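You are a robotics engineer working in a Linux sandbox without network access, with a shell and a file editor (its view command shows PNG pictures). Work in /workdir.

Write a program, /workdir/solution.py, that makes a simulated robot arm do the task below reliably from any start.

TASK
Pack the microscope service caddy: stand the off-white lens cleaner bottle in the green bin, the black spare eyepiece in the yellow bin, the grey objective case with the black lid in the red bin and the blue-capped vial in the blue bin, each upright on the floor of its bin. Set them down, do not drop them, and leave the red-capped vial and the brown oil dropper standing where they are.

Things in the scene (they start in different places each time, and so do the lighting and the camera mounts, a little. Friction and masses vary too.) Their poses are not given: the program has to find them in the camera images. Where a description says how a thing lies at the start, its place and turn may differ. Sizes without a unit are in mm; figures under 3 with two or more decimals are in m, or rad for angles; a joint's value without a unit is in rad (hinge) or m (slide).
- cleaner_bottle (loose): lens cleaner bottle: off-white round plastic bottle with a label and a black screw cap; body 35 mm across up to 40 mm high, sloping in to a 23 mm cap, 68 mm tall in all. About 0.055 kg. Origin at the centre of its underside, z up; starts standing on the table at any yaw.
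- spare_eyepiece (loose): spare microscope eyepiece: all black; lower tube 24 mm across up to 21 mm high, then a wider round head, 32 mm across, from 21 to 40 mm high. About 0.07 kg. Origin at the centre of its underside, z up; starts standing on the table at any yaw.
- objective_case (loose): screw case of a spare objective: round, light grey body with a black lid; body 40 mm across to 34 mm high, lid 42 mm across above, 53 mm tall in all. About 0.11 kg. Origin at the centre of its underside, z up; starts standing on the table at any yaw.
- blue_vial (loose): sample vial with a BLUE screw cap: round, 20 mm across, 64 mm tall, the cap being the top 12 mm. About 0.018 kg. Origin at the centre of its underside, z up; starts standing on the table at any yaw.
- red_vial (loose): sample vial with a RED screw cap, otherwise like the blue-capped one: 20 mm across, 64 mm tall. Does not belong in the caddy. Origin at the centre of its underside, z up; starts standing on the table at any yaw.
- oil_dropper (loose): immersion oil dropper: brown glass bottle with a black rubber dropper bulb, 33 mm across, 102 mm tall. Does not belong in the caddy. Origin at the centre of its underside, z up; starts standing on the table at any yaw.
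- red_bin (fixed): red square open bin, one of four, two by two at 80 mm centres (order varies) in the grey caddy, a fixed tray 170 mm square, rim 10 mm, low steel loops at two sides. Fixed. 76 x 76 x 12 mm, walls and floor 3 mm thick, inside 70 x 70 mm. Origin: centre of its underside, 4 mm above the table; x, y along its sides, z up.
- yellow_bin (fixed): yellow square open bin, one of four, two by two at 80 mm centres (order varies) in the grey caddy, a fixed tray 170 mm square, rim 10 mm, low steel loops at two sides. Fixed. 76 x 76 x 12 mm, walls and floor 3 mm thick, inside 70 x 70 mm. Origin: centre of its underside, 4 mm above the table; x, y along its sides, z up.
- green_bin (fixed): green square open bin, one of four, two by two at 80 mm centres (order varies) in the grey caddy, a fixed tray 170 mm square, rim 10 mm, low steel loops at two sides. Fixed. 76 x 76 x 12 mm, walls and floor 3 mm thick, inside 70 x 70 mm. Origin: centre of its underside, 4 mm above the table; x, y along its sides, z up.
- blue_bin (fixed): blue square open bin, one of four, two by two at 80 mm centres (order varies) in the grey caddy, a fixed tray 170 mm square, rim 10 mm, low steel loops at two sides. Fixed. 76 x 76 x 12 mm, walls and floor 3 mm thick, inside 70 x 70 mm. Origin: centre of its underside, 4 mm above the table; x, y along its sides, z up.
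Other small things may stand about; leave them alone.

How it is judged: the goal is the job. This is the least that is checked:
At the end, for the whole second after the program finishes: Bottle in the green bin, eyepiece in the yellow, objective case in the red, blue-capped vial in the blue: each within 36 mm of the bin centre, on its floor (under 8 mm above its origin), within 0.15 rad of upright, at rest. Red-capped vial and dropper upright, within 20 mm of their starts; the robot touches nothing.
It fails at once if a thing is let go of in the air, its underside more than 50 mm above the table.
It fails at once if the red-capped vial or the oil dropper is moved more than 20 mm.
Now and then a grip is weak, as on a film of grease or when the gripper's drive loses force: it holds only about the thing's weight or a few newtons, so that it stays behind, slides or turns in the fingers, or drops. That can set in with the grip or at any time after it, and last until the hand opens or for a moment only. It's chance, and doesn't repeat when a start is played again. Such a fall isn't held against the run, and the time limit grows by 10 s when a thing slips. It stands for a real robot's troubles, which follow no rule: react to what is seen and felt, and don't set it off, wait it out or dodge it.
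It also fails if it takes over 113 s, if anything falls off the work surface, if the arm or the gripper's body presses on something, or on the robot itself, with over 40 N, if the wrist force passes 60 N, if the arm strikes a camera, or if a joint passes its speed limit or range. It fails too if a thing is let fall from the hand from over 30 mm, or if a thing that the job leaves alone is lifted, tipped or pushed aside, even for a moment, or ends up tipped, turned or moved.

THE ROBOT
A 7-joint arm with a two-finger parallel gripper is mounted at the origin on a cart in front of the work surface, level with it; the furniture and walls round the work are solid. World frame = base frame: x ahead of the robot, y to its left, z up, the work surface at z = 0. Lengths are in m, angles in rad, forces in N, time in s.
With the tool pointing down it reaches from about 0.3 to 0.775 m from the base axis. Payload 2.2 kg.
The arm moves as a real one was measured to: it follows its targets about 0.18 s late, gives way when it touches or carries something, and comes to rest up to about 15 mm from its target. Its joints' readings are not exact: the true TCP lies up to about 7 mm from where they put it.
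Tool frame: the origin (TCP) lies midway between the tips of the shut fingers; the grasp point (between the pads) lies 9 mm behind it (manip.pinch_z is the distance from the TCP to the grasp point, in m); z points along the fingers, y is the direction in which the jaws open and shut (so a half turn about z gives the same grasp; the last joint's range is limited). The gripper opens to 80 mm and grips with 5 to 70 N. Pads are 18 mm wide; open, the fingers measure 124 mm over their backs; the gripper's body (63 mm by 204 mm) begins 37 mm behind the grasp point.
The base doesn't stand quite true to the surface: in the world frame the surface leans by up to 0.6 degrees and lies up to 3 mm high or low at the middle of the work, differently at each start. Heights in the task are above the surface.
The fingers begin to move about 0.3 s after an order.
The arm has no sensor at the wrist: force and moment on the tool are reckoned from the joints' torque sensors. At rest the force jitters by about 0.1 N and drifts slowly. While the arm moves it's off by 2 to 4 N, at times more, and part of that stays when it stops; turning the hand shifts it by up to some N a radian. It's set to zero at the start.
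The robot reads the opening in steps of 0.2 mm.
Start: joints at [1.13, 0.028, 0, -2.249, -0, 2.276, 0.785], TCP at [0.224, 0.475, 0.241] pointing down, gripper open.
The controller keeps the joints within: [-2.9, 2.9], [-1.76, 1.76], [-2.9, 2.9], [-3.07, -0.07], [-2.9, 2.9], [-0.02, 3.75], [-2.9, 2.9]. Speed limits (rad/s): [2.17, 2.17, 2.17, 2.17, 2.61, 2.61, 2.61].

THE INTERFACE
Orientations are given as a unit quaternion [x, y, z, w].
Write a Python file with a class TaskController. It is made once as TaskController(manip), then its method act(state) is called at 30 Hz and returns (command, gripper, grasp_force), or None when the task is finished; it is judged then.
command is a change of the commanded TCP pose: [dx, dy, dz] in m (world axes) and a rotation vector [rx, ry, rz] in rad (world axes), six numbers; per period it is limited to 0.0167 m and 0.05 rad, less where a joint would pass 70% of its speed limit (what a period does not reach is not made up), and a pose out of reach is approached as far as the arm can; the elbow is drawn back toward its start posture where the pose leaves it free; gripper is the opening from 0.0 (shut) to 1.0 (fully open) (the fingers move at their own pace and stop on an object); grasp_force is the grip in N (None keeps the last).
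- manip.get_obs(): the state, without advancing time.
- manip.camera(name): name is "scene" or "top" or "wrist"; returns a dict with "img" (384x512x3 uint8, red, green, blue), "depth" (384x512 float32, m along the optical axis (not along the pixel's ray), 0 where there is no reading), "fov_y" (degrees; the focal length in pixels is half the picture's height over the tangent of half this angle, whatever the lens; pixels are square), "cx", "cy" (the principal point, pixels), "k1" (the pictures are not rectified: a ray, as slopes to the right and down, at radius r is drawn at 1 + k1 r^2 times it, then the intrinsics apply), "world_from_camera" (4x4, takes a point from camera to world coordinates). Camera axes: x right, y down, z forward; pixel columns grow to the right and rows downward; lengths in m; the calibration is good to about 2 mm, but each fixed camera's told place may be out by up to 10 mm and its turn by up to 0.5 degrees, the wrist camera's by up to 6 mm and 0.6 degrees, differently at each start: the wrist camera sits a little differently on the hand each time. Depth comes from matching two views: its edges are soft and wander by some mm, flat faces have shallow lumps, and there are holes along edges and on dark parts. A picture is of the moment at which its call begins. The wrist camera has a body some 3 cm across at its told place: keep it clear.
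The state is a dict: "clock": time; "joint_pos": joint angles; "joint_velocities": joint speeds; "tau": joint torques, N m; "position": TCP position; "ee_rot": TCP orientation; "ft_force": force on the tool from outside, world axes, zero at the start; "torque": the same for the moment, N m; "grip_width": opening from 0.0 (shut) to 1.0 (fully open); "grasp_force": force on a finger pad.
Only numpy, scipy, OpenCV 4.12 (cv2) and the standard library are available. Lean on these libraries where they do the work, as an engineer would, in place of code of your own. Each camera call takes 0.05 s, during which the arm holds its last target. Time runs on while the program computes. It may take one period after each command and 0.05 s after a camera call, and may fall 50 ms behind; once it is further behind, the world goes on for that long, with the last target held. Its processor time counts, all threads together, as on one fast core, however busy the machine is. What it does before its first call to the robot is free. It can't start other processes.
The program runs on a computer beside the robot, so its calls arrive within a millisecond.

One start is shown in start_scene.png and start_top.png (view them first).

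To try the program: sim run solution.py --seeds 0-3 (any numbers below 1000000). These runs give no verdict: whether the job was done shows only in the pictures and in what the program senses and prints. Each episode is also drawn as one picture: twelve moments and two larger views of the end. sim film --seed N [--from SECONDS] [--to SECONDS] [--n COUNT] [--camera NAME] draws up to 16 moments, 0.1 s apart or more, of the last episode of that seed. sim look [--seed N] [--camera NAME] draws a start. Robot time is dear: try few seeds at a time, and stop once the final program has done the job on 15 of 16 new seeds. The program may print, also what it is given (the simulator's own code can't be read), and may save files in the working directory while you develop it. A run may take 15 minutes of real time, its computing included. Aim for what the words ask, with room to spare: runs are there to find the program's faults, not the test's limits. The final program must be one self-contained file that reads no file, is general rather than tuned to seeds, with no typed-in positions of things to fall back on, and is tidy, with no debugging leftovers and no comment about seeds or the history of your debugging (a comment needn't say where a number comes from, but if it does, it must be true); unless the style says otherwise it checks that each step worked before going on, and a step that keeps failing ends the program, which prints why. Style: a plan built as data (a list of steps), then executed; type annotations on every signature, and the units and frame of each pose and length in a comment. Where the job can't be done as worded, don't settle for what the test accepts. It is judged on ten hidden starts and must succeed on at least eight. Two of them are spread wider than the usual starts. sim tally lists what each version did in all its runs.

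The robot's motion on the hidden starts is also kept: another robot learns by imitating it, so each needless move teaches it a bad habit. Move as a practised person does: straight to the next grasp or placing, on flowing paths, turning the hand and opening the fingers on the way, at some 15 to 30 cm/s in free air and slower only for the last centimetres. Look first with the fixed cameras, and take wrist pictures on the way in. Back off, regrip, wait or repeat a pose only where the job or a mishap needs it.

View /workdir/start_scene.png

View /workdir/start_top.png

```bash
cd /workdir; ls -la; sim --help; sim run --help; sim look --help; sim film --help; nproc; python3 -c "import numpy, scipy, cv2; print(numpy.__version__, scipy.__version__, cv2.__version__)"; python3 -c "import matplotlib"
```

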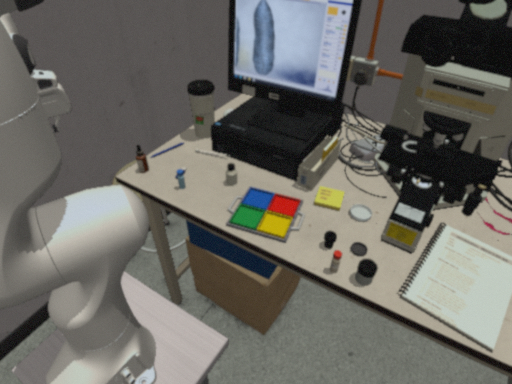

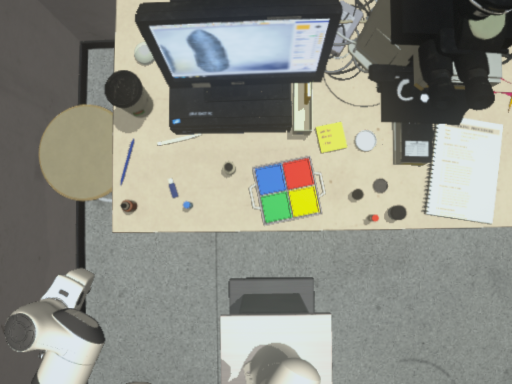

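```text
total 556
drwxr-xr-x  3 agent agent   4096 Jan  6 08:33 .
drwxr-xr-x 23 root  root    4096 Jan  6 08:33 ..
drwxr-xr-x  2 agent agent   4096 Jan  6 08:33 pics
-rw-r--r--  1 agent agent 320631 Jan  1  1970 start_scene.png
-rw-r--r--  1 agent agent 231145 Jan  1  1970 start_top.png
usage: sim [-h] {run,look,film,tally} ...

positional arguments:
  {run,look,film,tally}

options:
  -h, --help            show this help message and exit
usage: sim run [-h] [--seeds SEEDS] [--film] program

positional arguments:
  program

options:
  -h, --help     show this help message and exit
  --seeds SEEDS
  --film
usage: sim look [-h] [--seed SEED] [--camera CAMERA]

options:
  -h, --help       show this help message and exit
  --seed SEED
  --camera CAMERA
usage: sim film [-h] [--seed SEED] [--from START] [--to STOP] [--n N]
                [--camera CAMERA]

options:
  -h, --help       show this help message and exit
  --seed SEED
  --from START
  --to STOP
  --n N
  --camera CAMERA
4
2.3.5 1.16.1 4.12.0
Traceback (most recent call last):
  File "<string>", line 1, in <module>
    import matplotlib
ModuleNotFoundError: No module named 'matplotlib'
```

```bash
cd /workdir; mkdir -p data; cat > cap.py <<'E'
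import numpy as np, pickle, time, os
class TaskController:
    def __init__(self, manip):
        self.m=manip
    def act(self, s):
        d={n:self.m.camera(n) for n in ("scene","top","wrist")}
        d['state']=s
        n=len(os.listdir('/workdir/data'))
        pickle.dump(d,open(f'/workdir/data/s{n:02d}.pkl','wb'))
        if n==0:
            print(s, [a for a in dir(self.m) if not a.startswith('_')], self.m.pinch_z)
            for k in ("scene","top","wrist"): print(k,{a:b for a,b in d[k].items() if a not in('img','depth')})
        return None
E
sim run cap.py --seeds 0-7; ls data pics; sim tally
```

```text
seed 0: ran (1.45 s)
  peaks (forces smoothed over 0.04 s; joint_speed as a share of its limit): {'wrist_N': 0.04, 'joint_speed': 0.0}
seed 1: ran (1.45 s)
  peaks (forces smoothed over 0.04 s; joint_speed as a share of its limit): {'wrist_N': 0.04, 'joint_speed': 0.0}
seed 2: ran (1.45 s)
  peaks (forces smoothed over 0.04 s; joint_speed as a share of its limit): {'wrist_N': 0.05, 'joint_speed': 0.0}
  printed:
    {'clock': 0.0, 'joint_pos': array([ 1.12990880e+00,  2.66885591e-02,  1.04851245e-04, -2.24793119e+00,
           -4.99409316e-06,  2.27618398e+00,  7.85401535e-01]), 'joint_velocities': array([ 0.00115089,  0.0004833 ,  0.00116591, -0.00211475,  0.0005615 ,
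            0.00016247,  0.00053784]), 'tau': array([-5.91234454e-02, -2.90616133e+01, -2.38161257e-02,  2.06214625e+01,
            4.78762085e-01,  2.20230864e+00,  1.96699934e-01]), 'position': array([0.22415498, 0.47516863, 0.24201894]), 'ee_rot': array([ 8.44585046e-01,  5.35420852e-01,  6.60832872e-04, -4.18338638e-04]), 'ft_force': array([0., 0., 0.]), 'torque': array([ 0.00058458,  0.00304978, -0.00166102]), 'grasp_force': 0.0, 'grip_width': 1.0002484472049689} ['MotionError', 'camera', 'get_obs', 'pinch_z'] 0.0088
    scene {'fov_y': 59.07497361408751, 'cx': 251.02011958921912, 'cy': 191.83530172462127, 'k1': -0.07964780161794219, 'world_from_camera': array([[ 0.55712249, -0.54452406,  0.62698332, -0.10779837],
           [-0.83040944, -0.35994771,  0.42527381, -0.40587434],
           [-0.00589062, -0.75758247, -0.65271288,  0.66800816],
           [ 0.        ,  0.        ,  0.        ,  1.        ]])}
    top {'fov_y': 43.527324248544474, 'cx': 262.62226124953065, 'cy': 192.0603315921652, 'k1': -0.12873344734937608, 'world_from_camera': array([[-0.03003702, -0.99780993,  0.0589332 ,  0.4325685 ],
           [-0.99946954,  0.03072482,  0.0107994 ,  0.01026502],
           [-0.01258646, -0.05857755, -0.99820351,  1.37749813],
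           [ 0.        ,  0.        ,  0.        ,  1.        ]])}
    wrist {'fov_y': 65.8444594663184, 'cx': 260.51269247636134, 'cy': 192.04687323518195, 'k1': -0.013187928603591104, 'world_from_camera': array([[ 9.04704873e-01, -4.00947875e-01, -1.44048239e-01,
             2.42679837e-01],
           [-4.26038755e-01, -8.51637081e-01, -3.05295368e-01,
             5.46320050e-01],
           [-2.69292674e-04,  3.37572339e-01, -9.41299550e-01,
             3.33555948e-01],
           [ 0.00000000e+00,  0.00000000e+00,  0.00000000e+00,
             1.00000000e+00]])}
seed 3: ran (1.45 s)
  peaks (forces smoothed over 0.04 s; joint_speed as a share of its limit): {'wrist_N': 0.06, 'joint_speed': 0.0}
seed 4: ran (1.45 s)
  peaks (forces smoothed over 0.04 s; joint_speed as a share of its limit): {'wrist_N': 0.07, 'joint_speed': 0.0}
seed 5: ran (1.45 s)
  peaks (forces smoothed over 0.04 s; joint_speed as a share of its limit): {'wrist_N': 0.05, 'joint_speed': 0.0}
seed 6: ran (1.45 s)
  peaks (forces smoothed over 0.04 s; joint_speed as a share of its limit): {'wrist_N': 0.03, 'joint_speed': 0.0}
seed 7: ran (1.45 s)
  peaks (forces smoothed over 0.04 s; joint_speed as a share of its limit): {'wrist_N': 0.05, 'joint_speed': 0.0}
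8 run
data:
s00.pkl
s01.pkl
s02.pkl
s03.pkl
s04.pkl
s05.pkl
s06.pkl
s07.pkl

pics:
version 1, cap.py: 8 runs, on seeds 0-7; peak wrist force 0 N, highest fall 0 mm, largest shift of a thing to be left alone 0 mm
The program as it stands hasn't run.
```

```bash
cd /workdir; cat > v.py <<'E'
import numpy as np, pickle, cv2, glob
D=[pickle.load(open(f,'rb')) for f in sorted(glob.glob('data/s*.pkl'))]
ims=[cv2.resize(d['top']['img'][60:270,80:480],None,fx=2,fy=2,interpolation=cv2.INTER_CUBIC) for d in D]
cv2.imwrite('pics/top.png',np.vstack([np.hstack(ims[i:i+2]) for i in range(0,8,2)])[...,::-1])
ims=[cv2.resize(d['scene']['img'][100:330,60:460],None,fx=2,fy=2,interpolation=cv2.INTER_CUBIC) for d in D]
cv2.imwrite('pics/scene.png',np.vstack([np.hstack(ims[i:i+2]) for i in range(0,8,2)])[...,::-1])
d=D[0]
rows=[]
for k in ('scene','top','wrist'):
    z=d[k]['depth']; v=z[z>0]; lo,hi=np.percentile(v,[2,80])
    c=cv2.applyColorMap((np.clip((z-lo)/(hi-lo),0,1)*255).astype(np.uint8),cv2.COLORMAP_TURBO); c[z==0]=0
    rows.append(np.hstack([d[k]['img'][...,::-1],c]))
cv2.imwrite('pics/d.png',np.vstack(rows))
for d in D: print(d['top']['world_from_camera'][:3,3],d['scene']['world_from_camera'][:3,3],d['top']['fov_y'],d['scene']['fov_y'])
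E
python3 v.py
```

View /workdir/pics/top.png

View /workdir/pics/scene.png

View /workdir/pics/d.png

```text
[0.4325685  0.01026502 1.37749813] [-0.10779837 -0.40587434  0.66800816] 43.527324248544474 59.07497361408751
[0.43616959 0.01570145 1.36927112] [-0.10243192 -0.3905792   0.66756037] 43.527324248544474 59.07497361408751
[0.45061961 0.03089952 1.35535871] [-0.10055468 -0.40787404  0.66842479] 43.527324248544474 59.07497361408751
[0.45635112 0.02999911 1.34532388] [-0.07722688 -0.38422781  0.67186229] 43.527324248544474 59.07497361408751
[0.45610144 0.02925451 1.34312065] [-0.08560608 -0.37781873  0.69930635] 43.527324248544474 59.07497361408751
[0.4241553  0.01457138 1.37011808] [-0.09173765 -0.37967604  0.66344248] 43.527324248544474 59.07497361408751
[0.43972199 0.00622945 1.37768182] [-0.07703582 -0.37411688  0.69874298] 43.527324248544474 59.07497361408751
[0.43923303 0.02516563 1.34384074] [-0.11876653 -0.39953883  0.65751645] 43.527324248544474 59.07497361408751
```

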